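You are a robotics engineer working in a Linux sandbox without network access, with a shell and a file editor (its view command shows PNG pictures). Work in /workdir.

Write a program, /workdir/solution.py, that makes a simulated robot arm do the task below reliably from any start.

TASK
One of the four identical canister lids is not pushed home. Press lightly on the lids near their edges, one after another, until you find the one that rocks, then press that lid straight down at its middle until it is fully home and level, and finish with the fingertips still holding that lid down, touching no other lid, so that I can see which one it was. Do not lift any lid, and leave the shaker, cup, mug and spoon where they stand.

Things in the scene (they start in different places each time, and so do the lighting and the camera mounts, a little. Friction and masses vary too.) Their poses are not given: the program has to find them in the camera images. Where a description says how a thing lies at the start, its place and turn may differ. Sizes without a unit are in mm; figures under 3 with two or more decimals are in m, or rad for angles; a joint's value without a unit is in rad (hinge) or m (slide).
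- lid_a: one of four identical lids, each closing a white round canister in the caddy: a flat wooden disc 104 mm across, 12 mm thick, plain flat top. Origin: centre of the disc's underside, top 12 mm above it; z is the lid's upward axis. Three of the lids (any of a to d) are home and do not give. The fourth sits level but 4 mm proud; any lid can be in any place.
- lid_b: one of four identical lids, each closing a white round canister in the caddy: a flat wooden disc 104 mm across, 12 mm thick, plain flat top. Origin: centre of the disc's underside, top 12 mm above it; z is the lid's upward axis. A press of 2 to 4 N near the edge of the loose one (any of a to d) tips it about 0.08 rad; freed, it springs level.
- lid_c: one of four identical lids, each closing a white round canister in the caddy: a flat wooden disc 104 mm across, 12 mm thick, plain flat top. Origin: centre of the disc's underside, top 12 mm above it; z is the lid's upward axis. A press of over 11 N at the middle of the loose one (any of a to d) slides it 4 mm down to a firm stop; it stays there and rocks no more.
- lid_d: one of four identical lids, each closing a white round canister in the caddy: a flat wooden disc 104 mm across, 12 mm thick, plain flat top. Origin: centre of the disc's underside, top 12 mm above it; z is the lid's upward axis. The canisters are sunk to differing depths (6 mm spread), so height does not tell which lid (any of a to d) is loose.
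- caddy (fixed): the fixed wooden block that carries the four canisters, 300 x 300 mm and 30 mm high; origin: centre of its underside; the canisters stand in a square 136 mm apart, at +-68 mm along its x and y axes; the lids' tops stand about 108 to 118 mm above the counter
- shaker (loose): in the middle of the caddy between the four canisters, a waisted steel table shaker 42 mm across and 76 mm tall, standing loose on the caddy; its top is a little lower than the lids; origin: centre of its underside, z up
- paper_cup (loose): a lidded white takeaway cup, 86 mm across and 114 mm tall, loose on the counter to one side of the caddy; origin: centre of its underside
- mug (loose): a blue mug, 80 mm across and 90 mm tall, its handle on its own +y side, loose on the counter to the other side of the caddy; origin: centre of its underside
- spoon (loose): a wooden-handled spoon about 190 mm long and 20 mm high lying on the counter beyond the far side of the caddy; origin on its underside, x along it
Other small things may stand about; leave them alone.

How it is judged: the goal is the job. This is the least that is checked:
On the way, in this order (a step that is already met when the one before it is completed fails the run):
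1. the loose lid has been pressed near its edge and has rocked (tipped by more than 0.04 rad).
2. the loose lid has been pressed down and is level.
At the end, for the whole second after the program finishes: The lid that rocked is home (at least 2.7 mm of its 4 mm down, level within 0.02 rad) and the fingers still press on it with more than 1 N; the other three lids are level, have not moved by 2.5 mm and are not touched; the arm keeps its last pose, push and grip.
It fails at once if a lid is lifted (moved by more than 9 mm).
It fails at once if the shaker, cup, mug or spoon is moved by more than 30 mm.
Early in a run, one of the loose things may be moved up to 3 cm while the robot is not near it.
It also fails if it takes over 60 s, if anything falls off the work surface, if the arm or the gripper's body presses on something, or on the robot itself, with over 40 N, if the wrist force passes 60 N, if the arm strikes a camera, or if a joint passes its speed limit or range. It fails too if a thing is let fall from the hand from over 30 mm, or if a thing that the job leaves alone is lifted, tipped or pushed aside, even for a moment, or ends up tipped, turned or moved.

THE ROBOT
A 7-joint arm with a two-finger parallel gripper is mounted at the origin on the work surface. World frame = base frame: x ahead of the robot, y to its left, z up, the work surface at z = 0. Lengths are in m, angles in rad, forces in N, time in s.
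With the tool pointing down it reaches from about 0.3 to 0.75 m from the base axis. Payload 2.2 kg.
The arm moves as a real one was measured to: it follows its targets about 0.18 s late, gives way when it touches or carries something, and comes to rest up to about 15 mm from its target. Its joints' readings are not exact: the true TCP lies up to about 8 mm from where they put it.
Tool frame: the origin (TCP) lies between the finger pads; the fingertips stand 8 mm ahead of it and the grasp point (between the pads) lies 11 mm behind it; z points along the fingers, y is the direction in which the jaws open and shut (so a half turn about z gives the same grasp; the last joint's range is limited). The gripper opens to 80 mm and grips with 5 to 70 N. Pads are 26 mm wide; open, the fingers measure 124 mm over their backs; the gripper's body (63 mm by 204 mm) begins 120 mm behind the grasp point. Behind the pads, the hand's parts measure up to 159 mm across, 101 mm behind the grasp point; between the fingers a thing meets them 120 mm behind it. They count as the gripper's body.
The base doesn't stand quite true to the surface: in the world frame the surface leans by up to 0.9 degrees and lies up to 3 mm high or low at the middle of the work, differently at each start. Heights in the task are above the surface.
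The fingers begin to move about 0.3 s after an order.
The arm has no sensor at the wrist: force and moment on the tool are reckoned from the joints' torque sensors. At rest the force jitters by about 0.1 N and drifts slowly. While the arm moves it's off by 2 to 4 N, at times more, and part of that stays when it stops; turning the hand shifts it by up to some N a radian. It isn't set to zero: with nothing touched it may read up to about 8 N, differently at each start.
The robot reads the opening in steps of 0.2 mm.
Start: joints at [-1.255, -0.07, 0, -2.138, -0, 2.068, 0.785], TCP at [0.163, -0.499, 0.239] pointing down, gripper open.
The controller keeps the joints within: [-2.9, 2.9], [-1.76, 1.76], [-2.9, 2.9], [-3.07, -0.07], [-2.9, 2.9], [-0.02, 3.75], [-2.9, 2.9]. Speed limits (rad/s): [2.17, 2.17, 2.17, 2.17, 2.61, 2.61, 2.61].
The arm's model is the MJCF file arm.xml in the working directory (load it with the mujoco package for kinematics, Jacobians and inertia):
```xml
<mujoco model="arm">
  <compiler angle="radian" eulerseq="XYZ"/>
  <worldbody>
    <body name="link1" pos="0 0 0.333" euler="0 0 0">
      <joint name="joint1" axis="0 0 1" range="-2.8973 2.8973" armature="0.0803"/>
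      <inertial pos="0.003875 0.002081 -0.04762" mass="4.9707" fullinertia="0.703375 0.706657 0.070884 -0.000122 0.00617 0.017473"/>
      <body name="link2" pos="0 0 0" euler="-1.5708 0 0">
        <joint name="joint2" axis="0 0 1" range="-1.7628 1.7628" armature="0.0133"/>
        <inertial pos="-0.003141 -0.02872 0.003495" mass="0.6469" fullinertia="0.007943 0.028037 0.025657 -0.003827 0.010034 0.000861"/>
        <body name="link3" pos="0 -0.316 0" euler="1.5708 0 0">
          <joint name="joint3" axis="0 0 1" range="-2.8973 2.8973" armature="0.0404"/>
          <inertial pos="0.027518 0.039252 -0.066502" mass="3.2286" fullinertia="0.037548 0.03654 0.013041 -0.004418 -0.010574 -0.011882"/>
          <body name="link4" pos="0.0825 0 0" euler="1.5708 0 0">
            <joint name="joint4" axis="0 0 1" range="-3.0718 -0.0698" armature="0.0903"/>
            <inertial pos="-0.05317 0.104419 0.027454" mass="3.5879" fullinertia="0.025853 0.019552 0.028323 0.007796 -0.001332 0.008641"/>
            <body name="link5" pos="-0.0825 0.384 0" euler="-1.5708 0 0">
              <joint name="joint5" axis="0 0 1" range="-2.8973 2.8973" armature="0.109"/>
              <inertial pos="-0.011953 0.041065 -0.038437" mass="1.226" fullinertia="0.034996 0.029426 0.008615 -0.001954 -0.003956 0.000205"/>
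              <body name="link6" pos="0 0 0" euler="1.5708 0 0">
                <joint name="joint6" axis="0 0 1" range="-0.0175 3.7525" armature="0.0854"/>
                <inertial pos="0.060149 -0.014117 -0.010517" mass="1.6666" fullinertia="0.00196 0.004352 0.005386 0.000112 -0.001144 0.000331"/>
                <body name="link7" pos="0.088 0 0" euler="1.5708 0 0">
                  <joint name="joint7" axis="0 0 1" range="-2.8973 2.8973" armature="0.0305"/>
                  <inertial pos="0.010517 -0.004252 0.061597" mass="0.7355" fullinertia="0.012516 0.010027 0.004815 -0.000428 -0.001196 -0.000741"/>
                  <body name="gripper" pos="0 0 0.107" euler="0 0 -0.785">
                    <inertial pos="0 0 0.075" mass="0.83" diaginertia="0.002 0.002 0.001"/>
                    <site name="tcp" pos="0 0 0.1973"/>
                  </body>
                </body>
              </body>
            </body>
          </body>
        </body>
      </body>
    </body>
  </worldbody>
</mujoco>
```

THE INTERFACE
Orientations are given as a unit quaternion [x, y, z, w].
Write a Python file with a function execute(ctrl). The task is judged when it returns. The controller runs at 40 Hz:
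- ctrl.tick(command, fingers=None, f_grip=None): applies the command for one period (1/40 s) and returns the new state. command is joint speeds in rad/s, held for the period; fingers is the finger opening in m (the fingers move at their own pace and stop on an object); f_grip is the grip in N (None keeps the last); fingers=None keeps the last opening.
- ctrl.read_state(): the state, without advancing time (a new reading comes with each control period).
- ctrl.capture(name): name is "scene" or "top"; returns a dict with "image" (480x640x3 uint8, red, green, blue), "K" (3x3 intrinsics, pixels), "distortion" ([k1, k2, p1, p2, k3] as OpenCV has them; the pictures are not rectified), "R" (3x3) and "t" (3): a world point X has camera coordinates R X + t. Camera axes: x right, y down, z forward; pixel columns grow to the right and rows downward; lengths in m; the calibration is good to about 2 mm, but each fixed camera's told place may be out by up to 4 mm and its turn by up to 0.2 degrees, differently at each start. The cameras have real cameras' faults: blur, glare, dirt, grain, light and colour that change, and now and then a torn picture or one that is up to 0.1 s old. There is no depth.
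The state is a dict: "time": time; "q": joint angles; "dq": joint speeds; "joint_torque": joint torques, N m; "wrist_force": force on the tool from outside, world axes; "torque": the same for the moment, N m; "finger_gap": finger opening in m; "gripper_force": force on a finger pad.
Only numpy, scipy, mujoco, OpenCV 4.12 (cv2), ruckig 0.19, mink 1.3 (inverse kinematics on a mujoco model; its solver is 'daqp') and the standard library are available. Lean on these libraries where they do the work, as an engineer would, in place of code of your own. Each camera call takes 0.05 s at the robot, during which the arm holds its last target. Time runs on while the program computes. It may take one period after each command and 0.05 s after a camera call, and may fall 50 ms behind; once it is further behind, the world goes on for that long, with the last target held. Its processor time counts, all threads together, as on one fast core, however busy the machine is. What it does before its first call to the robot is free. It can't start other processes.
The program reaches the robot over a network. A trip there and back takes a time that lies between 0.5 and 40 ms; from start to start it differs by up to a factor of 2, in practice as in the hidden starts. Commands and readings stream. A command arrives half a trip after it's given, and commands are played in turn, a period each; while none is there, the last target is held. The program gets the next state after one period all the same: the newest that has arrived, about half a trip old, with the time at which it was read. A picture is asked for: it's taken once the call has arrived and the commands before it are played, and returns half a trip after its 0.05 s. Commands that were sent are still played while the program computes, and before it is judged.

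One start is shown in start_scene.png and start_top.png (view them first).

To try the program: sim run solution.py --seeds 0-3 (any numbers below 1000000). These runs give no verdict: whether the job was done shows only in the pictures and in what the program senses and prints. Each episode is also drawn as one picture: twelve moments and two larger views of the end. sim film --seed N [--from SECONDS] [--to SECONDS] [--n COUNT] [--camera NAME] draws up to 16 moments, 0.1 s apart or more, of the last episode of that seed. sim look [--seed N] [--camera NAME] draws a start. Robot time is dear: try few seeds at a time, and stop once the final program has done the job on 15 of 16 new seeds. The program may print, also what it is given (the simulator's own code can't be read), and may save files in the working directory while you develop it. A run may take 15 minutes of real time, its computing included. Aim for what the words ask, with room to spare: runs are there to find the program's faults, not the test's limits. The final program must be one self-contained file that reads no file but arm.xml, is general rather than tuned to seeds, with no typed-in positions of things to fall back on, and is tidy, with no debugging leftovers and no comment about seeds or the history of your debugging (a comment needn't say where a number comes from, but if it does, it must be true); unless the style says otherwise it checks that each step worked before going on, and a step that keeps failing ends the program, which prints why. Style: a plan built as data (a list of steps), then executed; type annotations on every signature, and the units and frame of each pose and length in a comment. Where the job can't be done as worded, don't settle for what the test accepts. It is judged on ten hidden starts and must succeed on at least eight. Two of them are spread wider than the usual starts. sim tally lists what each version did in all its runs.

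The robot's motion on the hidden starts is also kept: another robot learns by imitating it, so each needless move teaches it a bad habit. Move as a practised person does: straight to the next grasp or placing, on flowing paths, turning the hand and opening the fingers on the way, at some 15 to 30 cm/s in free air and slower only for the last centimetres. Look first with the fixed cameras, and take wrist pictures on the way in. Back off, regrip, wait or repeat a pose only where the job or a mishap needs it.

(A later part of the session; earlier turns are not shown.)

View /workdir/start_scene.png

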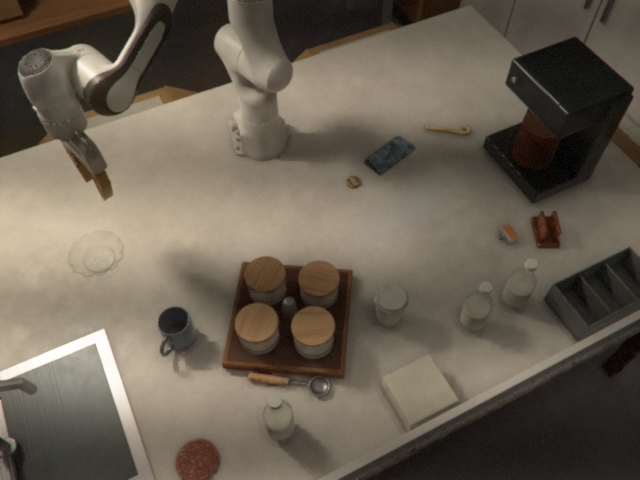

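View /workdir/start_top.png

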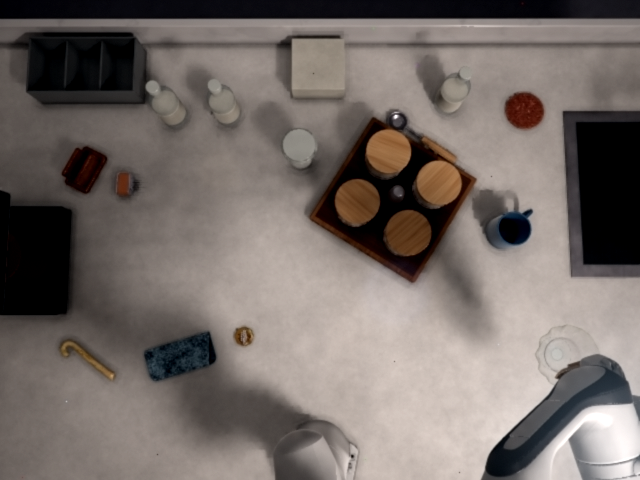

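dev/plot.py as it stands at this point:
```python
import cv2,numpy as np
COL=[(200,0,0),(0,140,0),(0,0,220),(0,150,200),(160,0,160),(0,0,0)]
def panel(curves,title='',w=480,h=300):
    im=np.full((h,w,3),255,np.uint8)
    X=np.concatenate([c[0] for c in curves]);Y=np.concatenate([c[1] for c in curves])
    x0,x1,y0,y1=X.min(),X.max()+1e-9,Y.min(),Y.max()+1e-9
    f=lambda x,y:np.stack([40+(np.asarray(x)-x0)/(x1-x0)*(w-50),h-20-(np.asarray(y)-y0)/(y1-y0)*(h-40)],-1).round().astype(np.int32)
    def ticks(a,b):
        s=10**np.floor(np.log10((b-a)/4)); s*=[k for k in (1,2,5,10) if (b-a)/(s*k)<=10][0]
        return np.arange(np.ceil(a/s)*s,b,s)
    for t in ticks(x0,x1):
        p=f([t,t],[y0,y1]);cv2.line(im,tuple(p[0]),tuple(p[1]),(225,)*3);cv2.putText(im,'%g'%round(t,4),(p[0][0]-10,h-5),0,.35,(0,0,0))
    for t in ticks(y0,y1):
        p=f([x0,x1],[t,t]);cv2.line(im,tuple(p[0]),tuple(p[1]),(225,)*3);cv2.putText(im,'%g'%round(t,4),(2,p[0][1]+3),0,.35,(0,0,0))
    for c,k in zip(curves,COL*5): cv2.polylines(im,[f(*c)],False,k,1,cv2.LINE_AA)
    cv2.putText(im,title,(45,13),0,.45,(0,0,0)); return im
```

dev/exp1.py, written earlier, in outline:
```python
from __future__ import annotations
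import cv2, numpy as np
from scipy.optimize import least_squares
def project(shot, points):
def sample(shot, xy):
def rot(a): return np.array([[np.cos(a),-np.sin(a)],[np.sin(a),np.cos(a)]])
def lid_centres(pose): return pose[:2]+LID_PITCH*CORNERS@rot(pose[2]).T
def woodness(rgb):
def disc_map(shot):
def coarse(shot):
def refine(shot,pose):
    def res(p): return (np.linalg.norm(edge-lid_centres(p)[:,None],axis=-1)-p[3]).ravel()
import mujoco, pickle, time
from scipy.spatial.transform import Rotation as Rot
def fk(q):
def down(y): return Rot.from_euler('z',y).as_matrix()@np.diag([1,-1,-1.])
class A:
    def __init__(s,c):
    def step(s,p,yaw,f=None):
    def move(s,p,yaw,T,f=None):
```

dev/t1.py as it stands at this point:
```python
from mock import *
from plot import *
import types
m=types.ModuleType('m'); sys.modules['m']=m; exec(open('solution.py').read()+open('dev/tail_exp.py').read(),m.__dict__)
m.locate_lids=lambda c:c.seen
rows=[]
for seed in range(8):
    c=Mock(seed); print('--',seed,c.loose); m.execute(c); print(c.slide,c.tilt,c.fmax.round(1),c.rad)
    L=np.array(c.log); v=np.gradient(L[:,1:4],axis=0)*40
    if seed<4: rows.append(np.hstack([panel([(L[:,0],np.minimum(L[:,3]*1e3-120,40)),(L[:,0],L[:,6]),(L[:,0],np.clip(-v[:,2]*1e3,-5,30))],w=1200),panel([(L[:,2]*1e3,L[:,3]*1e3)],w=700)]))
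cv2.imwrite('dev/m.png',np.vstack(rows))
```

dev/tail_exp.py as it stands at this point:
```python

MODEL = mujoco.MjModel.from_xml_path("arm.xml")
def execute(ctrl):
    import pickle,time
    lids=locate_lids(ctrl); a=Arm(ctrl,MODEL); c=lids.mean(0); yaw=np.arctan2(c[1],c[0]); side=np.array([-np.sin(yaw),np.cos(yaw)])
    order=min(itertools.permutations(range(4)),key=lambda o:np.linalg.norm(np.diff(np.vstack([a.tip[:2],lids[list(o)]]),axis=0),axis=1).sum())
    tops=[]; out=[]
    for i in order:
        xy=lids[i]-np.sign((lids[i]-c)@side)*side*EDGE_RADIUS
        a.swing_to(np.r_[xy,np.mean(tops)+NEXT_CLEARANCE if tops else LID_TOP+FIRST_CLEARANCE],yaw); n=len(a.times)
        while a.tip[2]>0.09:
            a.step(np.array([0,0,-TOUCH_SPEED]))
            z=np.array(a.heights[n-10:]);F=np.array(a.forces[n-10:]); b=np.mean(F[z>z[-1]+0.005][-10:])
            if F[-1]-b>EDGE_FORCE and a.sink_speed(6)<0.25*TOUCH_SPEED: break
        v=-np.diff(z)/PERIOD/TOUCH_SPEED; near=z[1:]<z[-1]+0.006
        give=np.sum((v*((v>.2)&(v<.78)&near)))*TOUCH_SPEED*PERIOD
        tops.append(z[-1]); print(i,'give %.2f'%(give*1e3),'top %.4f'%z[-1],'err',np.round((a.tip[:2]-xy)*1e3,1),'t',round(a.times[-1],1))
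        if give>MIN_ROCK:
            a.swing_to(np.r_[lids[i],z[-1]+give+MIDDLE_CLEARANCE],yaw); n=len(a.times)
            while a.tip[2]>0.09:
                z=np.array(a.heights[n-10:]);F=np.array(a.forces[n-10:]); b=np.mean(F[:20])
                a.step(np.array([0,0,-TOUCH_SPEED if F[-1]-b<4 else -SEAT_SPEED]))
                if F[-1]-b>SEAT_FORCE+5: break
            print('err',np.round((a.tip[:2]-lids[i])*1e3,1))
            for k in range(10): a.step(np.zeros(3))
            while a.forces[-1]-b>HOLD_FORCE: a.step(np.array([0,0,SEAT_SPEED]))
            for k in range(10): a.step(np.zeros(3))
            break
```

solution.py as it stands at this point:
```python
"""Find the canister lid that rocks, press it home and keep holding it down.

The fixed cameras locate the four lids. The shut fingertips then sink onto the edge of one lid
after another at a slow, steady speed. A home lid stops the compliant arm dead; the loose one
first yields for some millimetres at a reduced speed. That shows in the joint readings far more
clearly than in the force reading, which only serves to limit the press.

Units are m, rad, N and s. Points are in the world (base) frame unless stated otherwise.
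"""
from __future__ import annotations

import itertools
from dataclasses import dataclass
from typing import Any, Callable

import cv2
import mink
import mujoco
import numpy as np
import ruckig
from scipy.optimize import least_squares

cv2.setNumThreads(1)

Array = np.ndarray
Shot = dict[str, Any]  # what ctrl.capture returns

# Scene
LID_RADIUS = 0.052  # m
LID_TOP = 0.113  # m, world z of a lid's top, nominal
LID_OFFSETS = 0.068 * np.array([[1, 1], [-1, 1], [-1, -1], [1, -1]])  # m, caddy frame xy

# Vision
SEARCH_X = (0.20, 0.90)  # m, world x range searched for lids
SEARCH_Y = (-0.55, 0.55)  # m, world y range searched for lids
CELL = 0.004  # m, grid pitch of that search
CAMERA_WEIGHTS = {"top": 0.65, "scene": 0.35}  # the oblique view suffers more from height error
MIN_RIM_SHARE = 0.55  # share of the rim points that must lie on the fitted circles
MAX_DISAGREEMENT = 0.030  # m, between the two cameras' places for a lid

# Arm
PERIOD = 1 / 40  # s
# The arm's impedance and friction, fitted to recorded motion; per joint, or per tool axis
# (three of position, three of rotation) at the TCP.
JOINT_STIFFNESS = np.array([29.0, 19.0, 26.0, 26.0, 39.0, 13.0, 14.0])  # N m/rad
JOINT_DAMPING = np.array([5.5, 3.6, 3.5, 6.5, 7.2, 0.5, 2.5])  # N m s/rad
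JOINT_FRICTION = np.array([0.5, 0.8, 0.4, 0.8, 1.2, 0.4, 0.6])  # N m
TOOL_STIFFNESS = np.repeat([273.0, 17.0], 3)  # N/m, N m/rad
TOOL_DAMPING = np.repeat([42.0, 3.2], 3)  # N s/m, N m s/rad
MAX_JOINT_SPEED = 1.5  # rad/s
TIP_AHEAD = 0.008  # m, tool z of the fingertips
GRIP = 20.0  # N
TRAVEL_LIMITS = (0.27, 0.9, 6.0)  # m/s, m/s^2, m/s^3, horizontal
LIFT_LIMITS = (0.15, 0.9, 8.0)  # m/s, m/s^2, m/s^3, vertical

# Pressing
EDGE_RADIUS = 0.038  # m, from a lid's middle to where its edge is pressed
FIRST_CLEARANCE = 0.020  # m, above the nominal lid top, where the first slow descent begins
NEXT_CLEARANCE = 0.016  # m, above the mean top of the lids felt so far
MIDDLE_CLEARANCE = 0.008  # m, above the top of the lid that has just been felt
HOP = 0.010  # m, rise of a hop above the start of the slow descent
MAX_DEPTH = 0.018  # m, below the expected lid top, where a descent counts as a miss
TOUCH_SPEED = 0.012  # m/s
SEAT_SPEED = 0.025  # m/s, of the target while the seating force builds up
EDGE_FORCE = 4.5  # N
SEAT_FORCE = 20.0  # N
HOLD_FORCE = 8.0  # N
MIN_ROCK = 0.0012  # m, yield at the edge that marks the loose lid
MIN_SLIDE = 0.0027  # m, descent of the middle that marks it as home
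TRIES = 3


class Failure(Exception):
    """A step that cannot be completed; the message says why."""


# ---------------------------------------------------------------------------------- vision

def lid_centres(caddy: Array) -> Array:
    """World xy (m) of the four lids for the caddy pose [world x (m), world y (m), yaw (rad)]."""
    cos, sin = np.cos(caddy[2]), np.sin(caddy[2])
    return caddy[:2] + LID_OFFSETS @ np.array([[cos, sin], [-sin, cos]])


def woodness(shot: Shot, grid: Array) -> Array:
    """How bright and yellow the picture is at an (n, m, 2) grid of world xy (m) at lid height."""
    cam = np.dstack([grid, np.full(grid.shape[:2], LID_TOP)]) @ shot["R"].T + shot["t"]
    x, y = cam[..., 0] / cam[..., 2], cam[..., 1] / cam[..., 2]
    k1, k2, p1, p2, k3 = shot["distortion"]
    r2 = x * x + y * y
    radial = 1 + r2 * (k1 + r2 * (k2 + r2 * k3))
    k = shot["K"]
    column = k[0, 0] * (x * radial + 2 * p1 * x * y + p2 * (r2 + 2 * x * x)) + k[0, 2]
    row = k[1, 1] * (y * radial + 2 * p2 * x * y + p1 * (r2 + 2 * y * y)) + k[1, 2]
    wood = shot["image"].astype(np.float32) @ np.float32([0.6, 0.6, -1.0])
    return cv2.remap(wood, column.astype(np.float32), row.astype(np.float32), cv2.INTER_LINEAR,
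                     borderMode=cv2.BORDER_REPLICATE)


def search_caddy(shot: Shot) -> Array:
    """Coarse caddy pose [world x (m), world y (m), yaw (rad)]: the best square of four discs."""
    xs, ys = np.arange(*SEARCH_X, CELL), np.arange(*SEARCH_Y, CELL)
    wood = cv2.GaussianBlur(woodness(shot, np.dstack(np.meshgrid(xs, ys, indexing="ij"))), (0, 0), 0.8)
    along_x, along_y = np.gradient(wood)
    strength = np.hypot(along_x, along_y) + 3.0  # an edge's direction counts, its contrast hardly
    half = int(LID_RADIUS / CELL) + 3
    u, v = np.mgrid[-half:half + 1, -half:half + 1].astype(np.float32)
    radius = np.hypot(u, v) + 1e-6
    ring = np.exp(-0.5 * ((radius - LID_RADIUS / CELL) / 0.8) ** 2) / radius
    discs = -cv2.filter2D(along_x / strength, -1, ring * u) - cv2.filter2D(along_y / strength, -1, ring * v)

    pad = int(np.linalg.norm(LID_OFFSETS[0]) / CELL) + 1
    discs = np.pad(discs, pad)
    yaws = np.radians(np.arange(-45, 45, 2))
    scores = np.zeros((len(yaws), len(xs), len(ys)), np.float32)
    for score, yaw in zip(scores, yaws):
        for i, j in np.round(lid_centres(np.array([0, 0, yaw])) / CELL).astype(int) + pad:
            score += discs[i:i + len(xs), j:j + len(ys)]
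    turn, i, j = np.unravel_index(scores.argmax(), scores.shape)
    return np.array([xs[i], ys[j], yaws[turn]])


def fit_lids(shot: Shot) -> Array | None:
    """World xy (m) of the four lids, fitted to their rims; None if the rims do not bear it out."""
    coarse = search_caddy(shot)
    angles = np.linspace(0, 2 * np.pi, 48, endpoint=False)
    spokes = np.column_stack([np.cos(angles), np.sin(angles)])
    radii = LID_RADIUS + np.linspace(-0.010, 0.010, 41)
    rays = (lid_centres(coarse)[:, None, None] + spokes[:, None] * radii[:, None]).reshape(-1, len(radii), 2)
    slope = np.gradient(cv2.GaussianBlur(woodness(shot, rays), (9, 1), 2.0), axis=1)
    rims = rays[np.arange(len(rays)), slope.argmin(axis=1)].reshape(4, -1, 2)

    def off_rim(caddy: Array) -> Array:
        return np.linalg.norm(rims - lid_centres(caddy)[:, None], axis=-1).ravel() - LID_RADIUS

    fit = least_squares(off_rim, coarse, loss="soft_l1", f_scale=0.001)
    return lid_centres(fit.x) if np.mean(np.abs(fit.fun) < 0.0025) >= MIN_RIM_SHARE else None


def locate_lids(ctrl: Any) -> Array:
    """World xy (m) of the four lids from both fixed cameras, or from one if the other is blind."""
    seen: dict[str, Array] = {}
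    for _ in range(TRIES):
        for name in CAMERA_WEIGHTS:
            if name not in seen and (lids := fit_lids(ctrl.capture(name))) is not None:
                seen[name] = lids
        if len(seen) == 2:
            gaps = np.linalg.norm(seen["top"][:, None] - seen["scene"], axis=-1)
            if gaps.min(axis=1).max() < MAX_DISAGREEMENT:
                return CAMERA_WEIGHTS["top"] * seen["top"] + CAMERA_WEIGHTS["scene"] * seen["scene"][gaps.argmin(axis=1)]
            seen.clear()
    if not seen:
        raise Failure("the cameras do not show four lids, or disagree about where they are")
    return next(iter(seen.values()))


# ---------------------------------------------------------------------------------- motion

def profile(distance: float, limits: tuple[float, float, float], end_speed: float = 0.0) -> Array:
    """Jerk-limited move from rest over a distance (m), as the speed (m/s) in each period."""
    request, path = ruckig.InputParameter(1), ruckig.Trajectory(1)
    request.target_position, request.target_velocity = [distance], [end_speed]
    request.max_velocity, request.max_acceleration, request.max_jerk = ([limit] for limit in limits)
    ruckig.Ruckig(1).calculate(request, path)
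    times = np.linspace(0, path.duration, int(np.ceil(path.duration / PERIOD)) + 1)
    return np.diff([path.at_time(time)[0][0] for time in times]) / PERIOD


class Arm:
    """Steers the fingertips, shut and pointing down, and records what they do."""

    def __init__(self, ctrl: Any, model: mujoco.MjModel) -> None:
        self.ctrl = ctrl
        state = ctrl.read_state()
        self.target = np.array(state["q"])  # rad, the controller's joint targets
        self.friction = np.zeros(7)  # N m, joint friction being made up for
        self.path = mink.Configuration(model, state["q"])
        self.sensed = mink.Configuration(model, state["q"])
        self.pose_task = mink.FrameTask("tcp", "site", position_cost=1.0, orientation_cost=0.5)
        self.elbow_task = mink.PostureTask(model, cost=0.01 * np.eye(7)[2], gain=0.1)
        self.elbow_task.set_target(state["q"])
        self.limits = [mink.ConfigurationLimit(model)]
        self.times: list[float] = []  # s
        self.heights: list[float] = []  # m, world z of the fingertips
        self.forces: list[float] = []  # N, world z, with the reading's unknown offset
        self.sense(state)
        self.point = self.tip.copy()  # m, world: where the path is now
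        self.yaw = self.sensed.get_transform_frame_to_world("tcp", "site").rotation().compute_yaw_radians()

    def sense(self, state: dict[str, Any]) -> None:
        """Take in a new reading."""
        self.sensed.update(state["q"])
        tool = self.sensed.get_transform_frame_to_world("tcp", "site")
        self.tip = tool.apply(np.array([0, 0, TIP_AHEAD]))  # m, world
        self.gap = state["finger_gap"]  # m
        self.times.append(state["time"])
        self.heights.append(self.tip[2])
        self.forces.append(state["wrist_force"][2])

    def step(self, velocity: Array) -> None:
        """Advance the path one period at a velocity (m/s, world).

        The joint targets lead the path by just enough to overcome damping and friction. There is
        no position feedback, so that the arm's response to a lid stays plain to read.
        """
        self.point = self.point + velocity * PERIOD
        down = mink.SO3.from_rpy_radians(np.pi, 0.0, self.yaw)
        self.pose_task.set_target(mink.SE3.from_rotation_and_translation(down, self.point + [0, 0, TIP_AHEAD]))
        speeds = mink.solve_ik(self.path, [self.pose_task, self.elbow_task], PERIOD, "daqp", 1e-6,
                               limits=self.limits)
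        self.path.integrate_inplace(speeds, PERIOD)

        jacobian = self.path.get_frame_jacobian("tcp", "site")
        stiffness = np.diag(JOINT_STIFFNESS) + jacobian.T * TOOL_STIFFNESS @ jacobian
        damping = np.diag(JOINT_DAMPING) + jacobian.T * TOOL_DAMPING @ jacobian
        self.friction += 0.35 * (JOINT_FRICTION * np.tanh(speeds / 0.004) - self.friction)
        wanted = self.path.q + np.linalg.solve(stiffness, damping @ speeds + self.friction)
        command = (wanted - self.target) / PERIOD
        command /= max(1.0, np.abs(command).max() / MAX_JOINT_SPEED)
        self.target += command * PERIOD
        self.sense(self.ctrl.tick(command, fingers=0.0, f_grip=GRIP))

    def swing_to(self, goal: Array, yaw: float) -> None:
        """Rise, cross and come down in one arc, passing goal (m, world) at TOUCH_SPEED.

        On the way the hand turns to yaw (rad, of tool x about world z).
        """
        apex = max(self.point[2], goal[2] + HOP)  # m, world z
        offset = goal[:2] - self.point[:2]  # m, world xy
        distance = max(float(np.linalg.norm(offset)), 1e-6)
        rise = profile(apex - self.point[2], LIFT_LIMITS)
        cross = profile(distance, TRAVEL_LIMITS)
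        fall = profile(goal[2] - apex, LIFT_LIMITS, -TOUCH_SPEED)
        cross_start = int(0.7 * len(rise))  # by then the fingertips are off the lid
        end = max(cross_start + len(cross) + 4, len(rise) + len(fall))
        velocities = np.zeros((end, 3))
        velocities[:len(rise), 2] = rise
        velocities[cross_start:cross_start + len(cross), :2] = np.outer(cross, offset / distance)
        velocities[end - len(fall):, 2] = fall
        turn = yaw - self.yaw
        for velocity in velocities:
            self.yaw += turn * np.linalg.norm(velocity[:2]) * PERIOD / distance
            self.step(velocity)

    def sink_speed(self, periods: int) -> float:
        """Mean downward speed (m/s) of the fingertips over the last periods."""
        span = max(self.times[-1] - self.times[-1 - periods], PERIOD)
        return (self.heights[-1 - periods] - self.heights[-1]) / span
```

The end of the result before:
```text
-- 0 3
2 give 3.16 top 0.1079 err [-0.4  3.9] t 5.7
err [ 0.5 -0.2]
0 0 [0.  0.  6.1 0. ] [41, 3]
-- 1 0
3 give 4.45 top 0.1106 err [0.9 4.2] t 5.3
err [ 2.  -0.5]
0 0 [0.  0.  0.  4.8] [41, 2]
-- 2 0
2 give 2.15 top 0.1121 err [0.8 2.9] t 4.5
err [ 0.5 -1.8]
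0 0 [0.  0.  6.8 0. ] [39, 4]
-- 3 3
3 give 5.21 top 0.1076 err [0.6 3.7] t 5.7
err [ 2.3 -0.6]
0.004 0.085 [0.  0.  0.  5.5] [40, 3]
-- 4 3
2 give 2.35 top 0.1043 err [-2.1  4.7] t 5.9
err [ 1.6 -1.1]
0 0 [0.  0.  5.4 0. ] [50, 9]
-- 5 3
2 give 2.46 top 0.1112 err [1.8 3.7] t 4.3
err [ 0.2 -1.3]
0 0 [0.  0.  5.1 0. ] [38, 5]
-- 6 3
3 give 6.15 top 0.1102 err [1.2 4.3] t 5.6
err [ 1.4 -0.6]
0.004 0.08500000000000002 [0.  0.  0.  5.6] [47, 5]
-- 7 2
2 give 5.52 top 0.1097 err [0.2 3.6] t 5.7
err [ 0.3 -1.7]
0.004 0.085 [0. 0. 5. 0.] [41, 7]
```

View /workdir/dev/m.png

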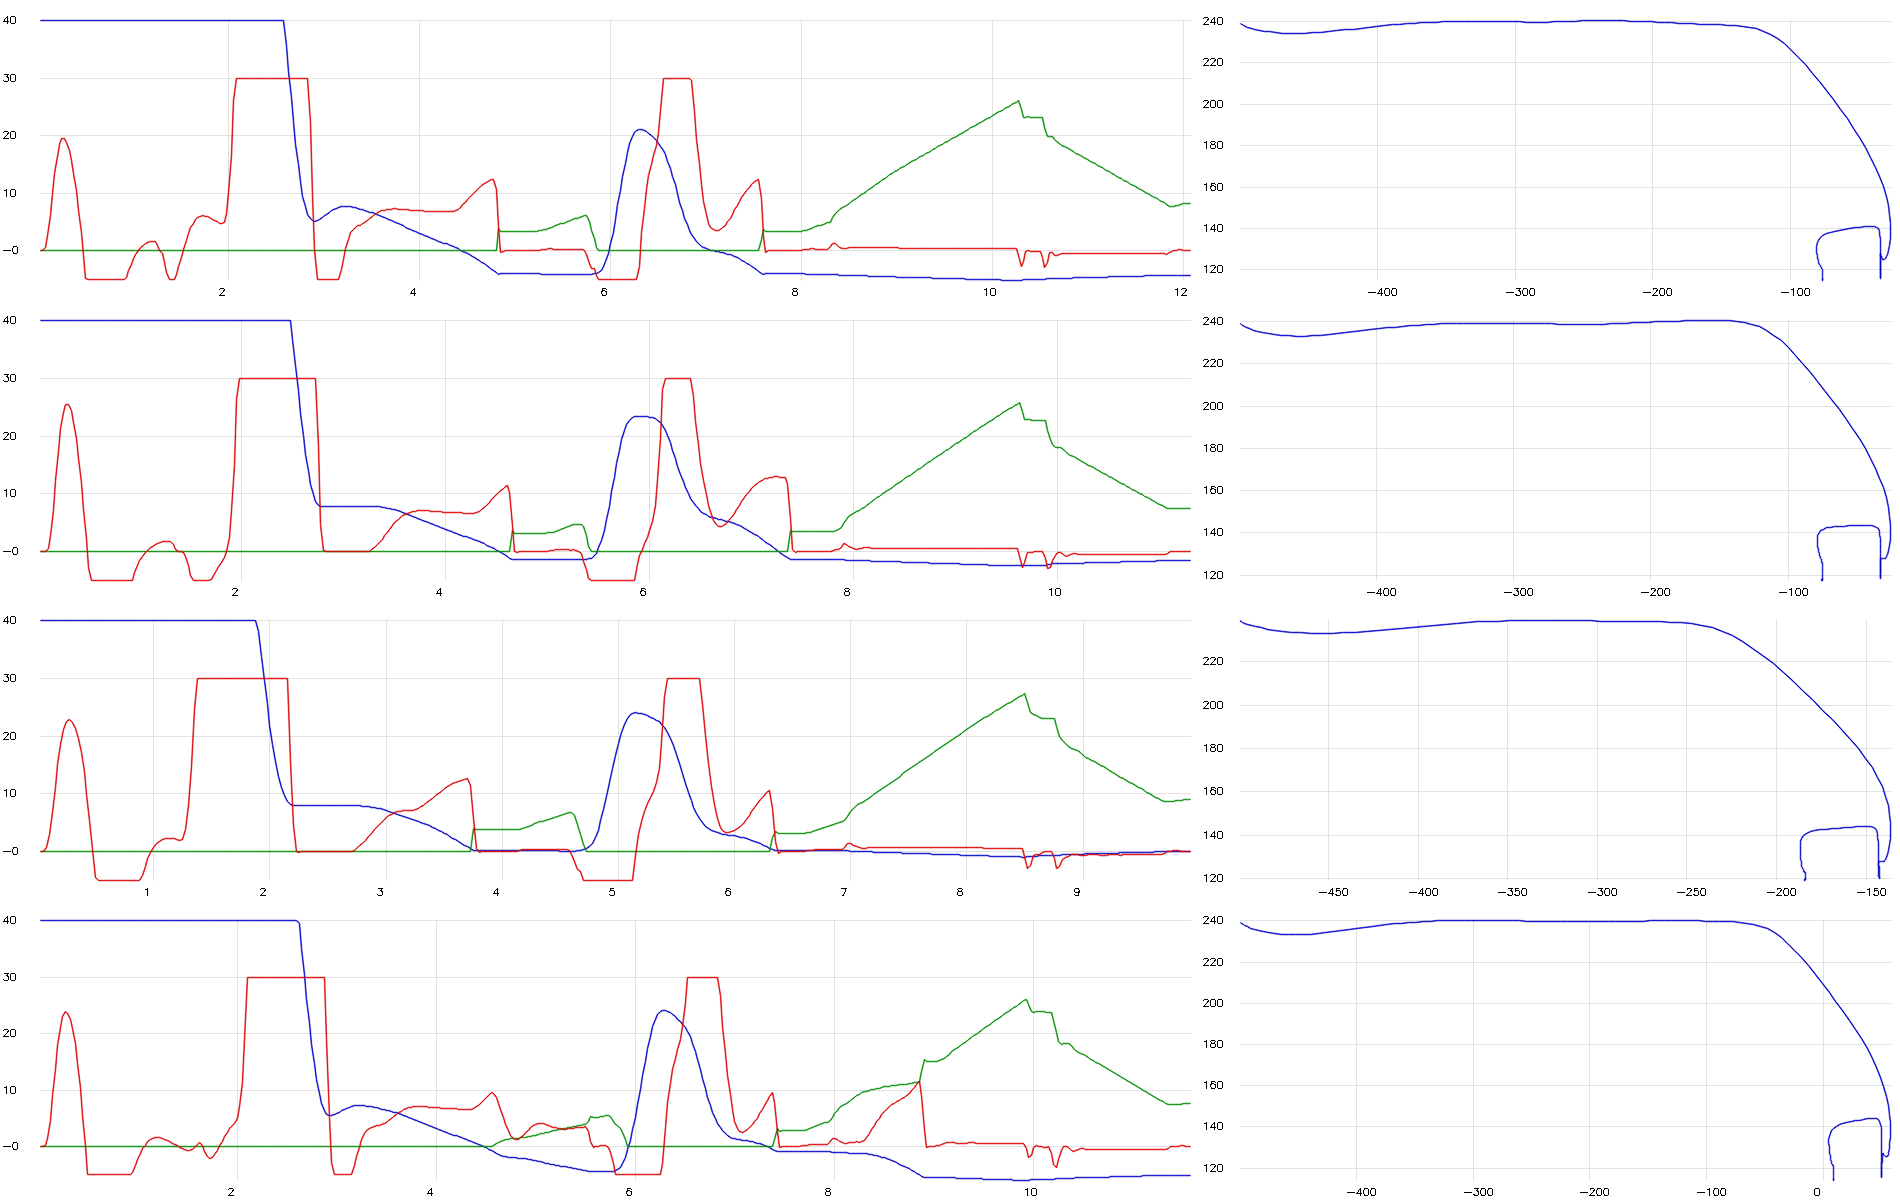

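```bash
cd /workdir; python3 - <<'E'
s=open('solution.py').read()
s=s.replace('''        wanted = self.path.q + np.linalg.solve(stiffness, damping @ speeds + self.friction)
''','''        inertial = np.zeros(7)  # N m
        mujoco.mj_forward(self.path.model, self.path.data)
        mujoco.mj_mulM(self.path.model, self.path.data, inertial, (speeds - self.speeds) / PERIOD)
        self.speeds = speeds
        wanted = self.path.q + np.linalg.solve(stiffness, inertial + damping @ speeds + self.friction)
''').replace('''        self.friction = np.zeros(7)''','''        self.speeds = np.zeros(7)  # rad/s, of the path
        self.friction = np.zeros(7)''').replace("overcome damping and friction","overcome inertia, damping and friction")
s=s.replace("(0.27, 0.9, 6.0)","(0.27, 0.7, 3.0)").replace("(0.15, 0.9, 8.0)","(0.15, 0.5, 3.0)")
open('solution.py','w').write(s)
t=open('dev/tail_exp.py').read()
a=t.index("        v=-np.diff");b=t.index("        tops.append")
t=t[:a]+'''        v=-np.gradient(z)/PERIOD; near=z<z[-1]+0.0065
        full=min(v[near].max(),TOUCH_SPEED); k=np.flatnonzero(v>0.8*full)[-1]
        give=np.sum(v[k+1:]*(v[k+1:]>0.17*TOUCH_SPEED))*PERIOD
'''+t[b:]
open('dev/tail_exp.py','w').write(t)
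E
python3 dev/t1.py
```

View /workdir/dev/m.png

```text
-- 0 3
2 give 0.16 top 0.1079 err [-0.6  1.9] t 5.7
1 give 0.09 top 0.1028 err [-0.7  2.1] t 9.4
0 give 0.20 top 0.1077 err [-1.   1.5] t 12.8
3 give 2.58 top 0.1036 err [-1.   2.1] t 16.9
err [0.3 1.4]
0.004 0.085 [4.2 4.2 5.3 6. ] [39, 37, 38, 39, 3]
-- 1 0
3 give 0.14 top 0.1106 err [0.8 2.4] t 5.3
0 give 2.62 top 0.1111 err [0.6 1.6] t 9.1
err [1.7 2.1]
0.004 0.085 [5.  0.  0.  4.1] [39, 38, 1]
-- 2 0
2 give 0.19 top 0.1122 err [0.4 2.1] t 4.4
3 give 0.10 top 0.1136 err [-0.   2.1] t 7.8
0 give 2.52 top 0.1138 err [-0.1  2.9] t 11.1
err [1.2 2.7]
0.004 0.085 [4.9 0.  4.8 4.5] [38, 38, 37, 2]
-- 3 3
3 give 2.56 top 0.1077 err [0.7 2.5] t 6.0
err [2.3 0.5]
0.004 0.085 [0.  0.  0.  6.2] [39, 3]
-- 4 3
2 give 0.13 top 0.1043 err [-1.   1.8] t 6.1
1 give 0.10 top 0.1046 err [-1.   1.1] t 9.4
0 give 0.20 top 0.1073 err [-1.8  3.3] t 12.2
3 give 3.40 top 0.1064 err [-1.1  2.5] t 15.6
err [0.2 3.1]
0.004 0.08500000000000002 [3.6 5.1 5.8 5.1] [47, 31, 28, 48, 11]
-- 5 3
2 give 0.27 top 0.1112 err [0.5 1.5] t 4.5
3 give 2.97 top 0.1149 err [0.3 1.6] t 7.8
err [1.3 1.7]
0.004 0.085 [0.  0.  5.1 5.1] [35, 41, 2]
-- 6 3
3 give 3.36 top 0.1102 err [0.1 2.3] t 6.0
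err [1.4 1.9]
0.004 0.085 [0.  0.  0.  7.3] [46, 7]
-- 7 2
2 give 2.77 top 0.1098 err [-1.3  1. ] t 6.0
err [0.1 0.9]
0.004 0.085 [0.  0.  5.2 0. ] [39, 7]
```

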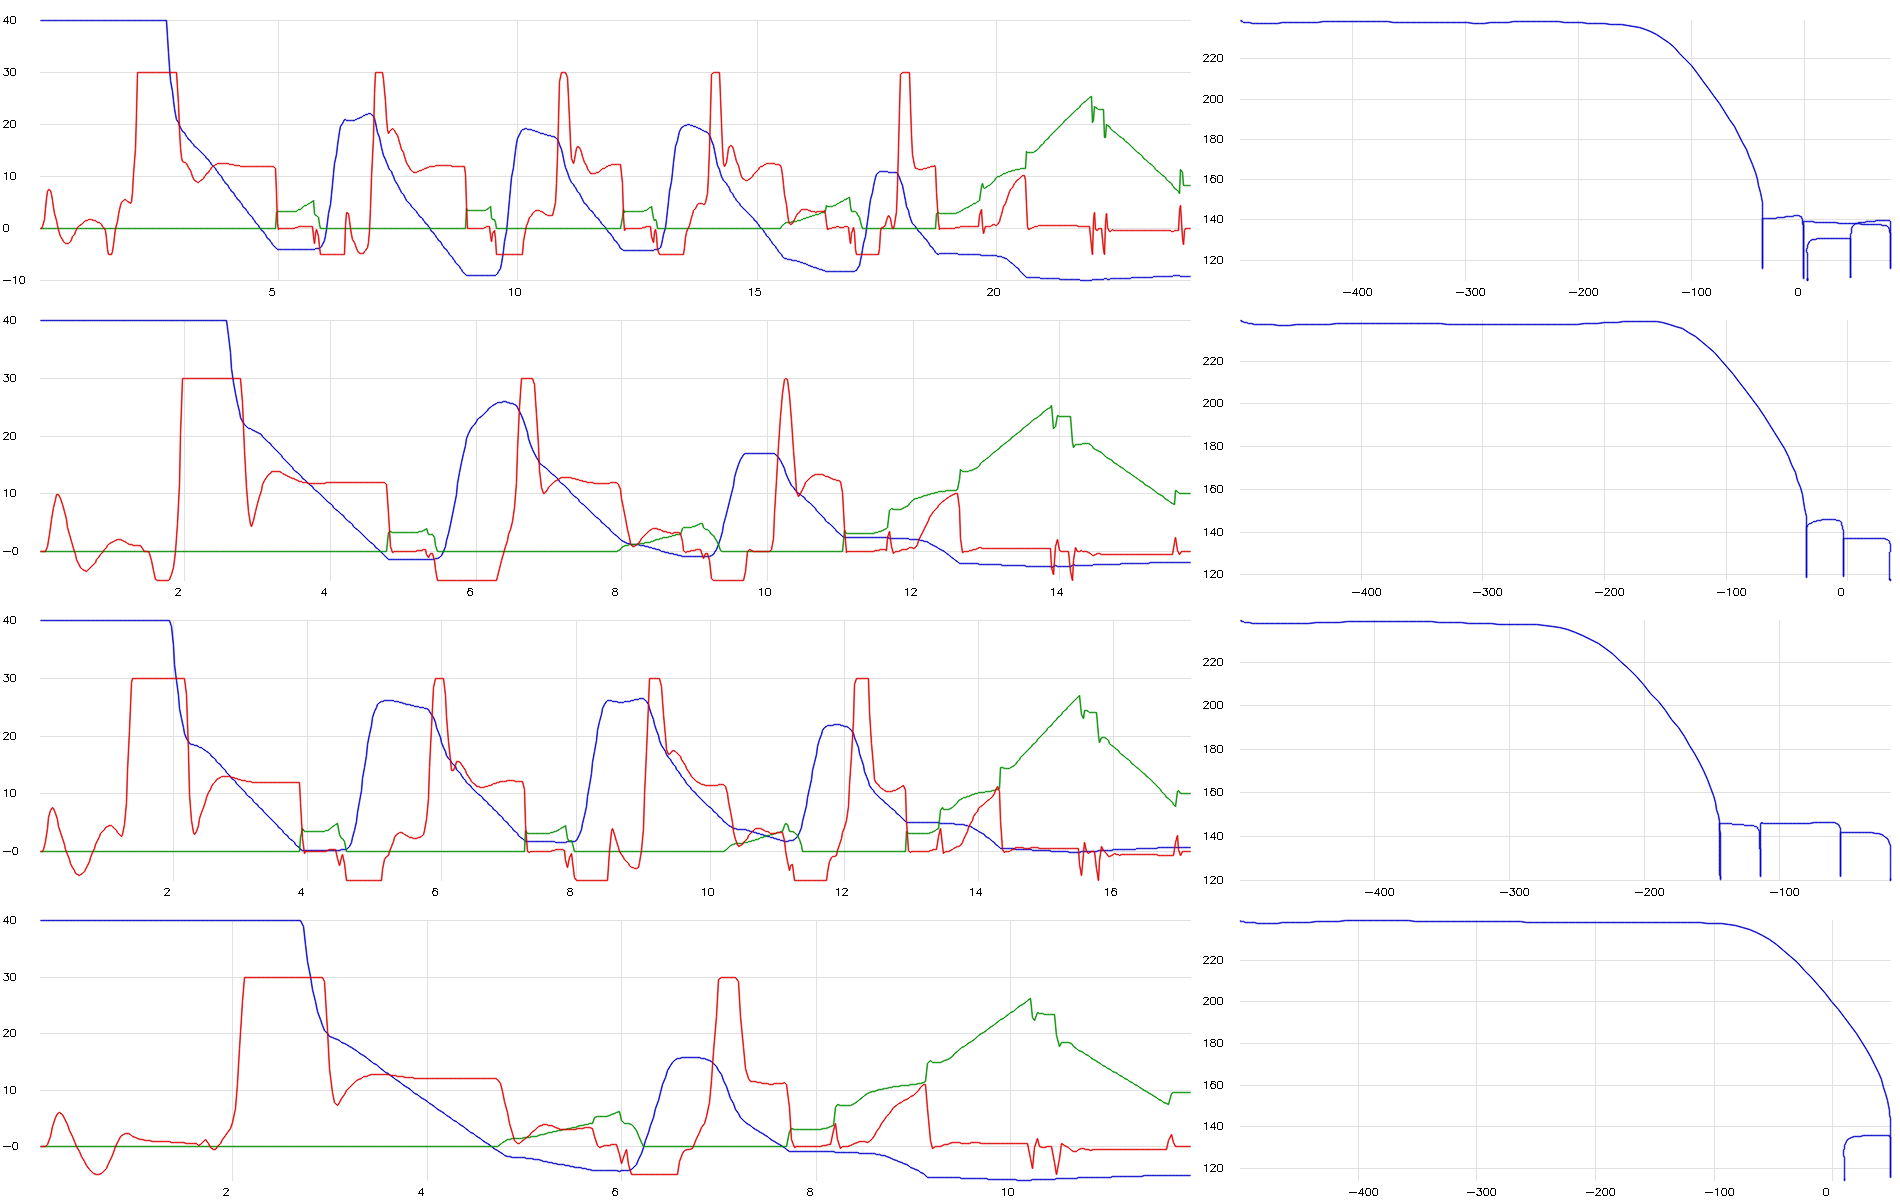

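```bash
cd /workdir; python3 - <<'E'
s=open('solution.py').read()
s=s.replace('''    def sink_speed(''','''    def sink(self, speed: float) -> None:
        """Advance one period straight down, blending into the speed (m/s; negative goes up)."""
        change = np.clip(-speed - self.velocity[2], -PRESS_ACCELERATION * PERIOD, PRESS_ACCELERATION * PERIOD)
        self.step(np.array([0.0, 0.0, self.velocity[2] + change]))

    def sink_speed(''')
s=s.replace("        self.point = self.point + velocity * PERIOD\n","        self.point, self.velocity = self.point + velocity * PERIOD, velocity\n")
s=s.replace("        self.yaw = self.sensed","        self.velocity = np.zeros(3)  # m/s, world, of the path\n        self.yaw = self.sensed")
s=s.replace("EDGE_FORCE =","PRESS_ACCELERATION = 0.15  # m/s^2\nEDGE_FORCE =")
s=s.replace('''end_speed: float = 0.0) -> Array:
    """Jerk-limited move from rest over a distance (m), as the speed (m/s) in each period."""''','''start_speed: float = 0.0,
            end_speed: float = 0.0) -> Array:
    """Jerk-limited move over a distance (m), as the speed (m/s) in each period."""''')
s=s.replace("    request.target_position,","    request.current_velocity = [start_speed]\n    request.target_position,")
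s=s.replace("self.point[2], LIFT_LIMITS)","self.point[2], LIFT_LIMITS, start_speed=self.velocity[2])").replace("LIFT_LIMITS, -TOUCH_SPEED)","LIFT_LIMITS, end_speed=-TOUCH_SPEED)")
open('solution.py','w').write(s)
t=open('dev/tail_exp.py').read()
t=t.replace("a.step(np.array([0,0,-TOUCH_SPEED if F[-1]-b<4 else -SEAT_SPEED]))","a.sink(TOUCH_SPEED if F[-1]-b<4 else SEAT_SPEED)").replace("a.step(np.zeros(3))","a.sink(0)").replace("a.step(np.array([0,0,SEAT_SPEED]))","a.sink(-SEAT_SPEED)")
open('dev/tail_exp.py','w').write(t)
E
cat > dev/wrap.py <<'E'

_execute=execute
def execute(ctrl):
    import pickle,time
    class W:
        log=[];shots=[]
        def read_state(s): return ctrl.read_state()
        def capture(s,n): r=ctrl.capture(n); s.shots.append((n,r)); return r
        def tick(s,v,**k): r=ctrl.tick(v,**k); s.log.append(dict(r,cmd=np.array(v))); return r
    w=W(); q0=ctrl.read_state()['q']
    try: _execute(w)
    finally:
        for i in range(40): w.tick(np.zeros(7))
        w.capture('scene')
        name='dev/log_%d.pkl'%(time.time()*1000); print(name); pickle.dump((w.log,w.shots,q0),open(name,'wb'))
E
cat > dev/p3.py <<'E'
import pickle,glob,sys; sys.path.insert(0,'dev')
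from plot import *
from exp1 import fk
rows=[]
for f in sorted(glob.glob('dev/log_*.pkl'))[-int(sys.argv[1]):]:
    L,shots,q0=pickle.load(open(f,'rb'))
    t=np.array([s['time'] for s in L]);x=np.array([fk(s['q'])[0] for s in L])*1e3;F=np.array([s['wrist_force'] for s in L]);F-=F[0]
    v=-np.gradient(x[:,2],t); m=t>t[-1]-6.5
    rows.append(np.hstack([panel([(t,np.minimum(x[:,2]-120,35)),(t,F[:,2]),(t,np.clip(v,-5,30))],f,w=1000),panel([(t[m],np.minimum(x[m,2]-x[-1,2],10)*3),(t[m],F[m,2]),(t[m],F[m,0]),(t[m],F[m,1]),(t[m],np.clip(x[m,0]-x[-1,0],-5,5)),(t[m],np.clip(x[m,1]-x[-1,1],-5,5))],'3z Fz Fx Fy x y',w=600),panel([(x[x[:,2]<200,1],x[x[:,2]<200,2])],w=350)]))
cv2.imwrite('dev/m.png',np.vstack(rows))
E
cat solution.py dev/tail_exp.py dev/wrap.py > dev/exp2.py; sim run dev/exp2.py --seeds 2-5; python3 dev/p3.py 4
```

View /workdir/dev/m.png

```text
seed 2: ran (18.45 s)
  peaks (forces smoothed over 0.04 s; joint_speed as a share of its limit): {'wrist_N': 29.06, 'joint_speed': 0.4}
  printed:
    2 give 0.30 top 0.1132 err [ 1.3 -0.3] t 4.4
    3 give 0.33 top 0.1167 err [1.4 1.5] t 7.4
    0 give 2.76 top 0.1147 err [1.3 1.8] t 10.7
    err [1.4 2.6]
    dev/log_1799217258434.pkl
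seed 3: ran (22.55 s)
  peaks (forces smoothed over 0.04 s; joint_speed as a share of its limit): {'wrist_N': 27.38, 'joint_speed': 0.47}
  printed:
    2 give 0.25 top 0.1109 err [ 1.5 -0.6] t 5.5
    1 give 0.33 top 0.1141 err [0.8 2.5] t 8.4
    0 give 0.36 top 0.1195 err [ 1.3 -1. ] t 11.4
    3 give 3.31 top 0.1145 err [ 1.3 -0.1] t 14.7
    err [ 1.4 -0.5]
    dev/log_1799217269406.pkl
seed 4: ran (15.96 s, 0.11 s of it while the program computed)
  peaks (forces smoothed over 0.04 s; joint_speed as a share of its limit): {'wrist_N': 27.5, 'joint_speed': 0.38}
  printed:
    2 give 0.36 top 0.1197 err [ 1.7 -0.4] t 4.7
    3 give 3.51 top 0.1202 err [ 1.3 -0. ] t 8.4
    err [ 1.5 -1. ]
    dev/log_1799217263343.pkl
seed 5: ran (12.02 s, 0.14 s of it while the program computed)
  peaks (forces smoothed over 0.04 s; joint_speed as a share of its limit): {'wrist_N': 29.62, 'joint_speed': 0.31}
  printed:
    2 give 3.40 top 0.1168 err [ 1.6 -0. ] t 4.7
    err [ 1.7 -1.5]
    dev/log_1799217236891.pkl
seed 2 drawn, picture: /workdir/pics/film_10_2.png
seed 3 drawn, picture: /workdir/pics/film_10_3.png
seed 4 drawn, picture: /workdir/pics/film_10_4.png
seed 5 drawn, picture: /workdir/pics/film_10_5.png
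4 run
```

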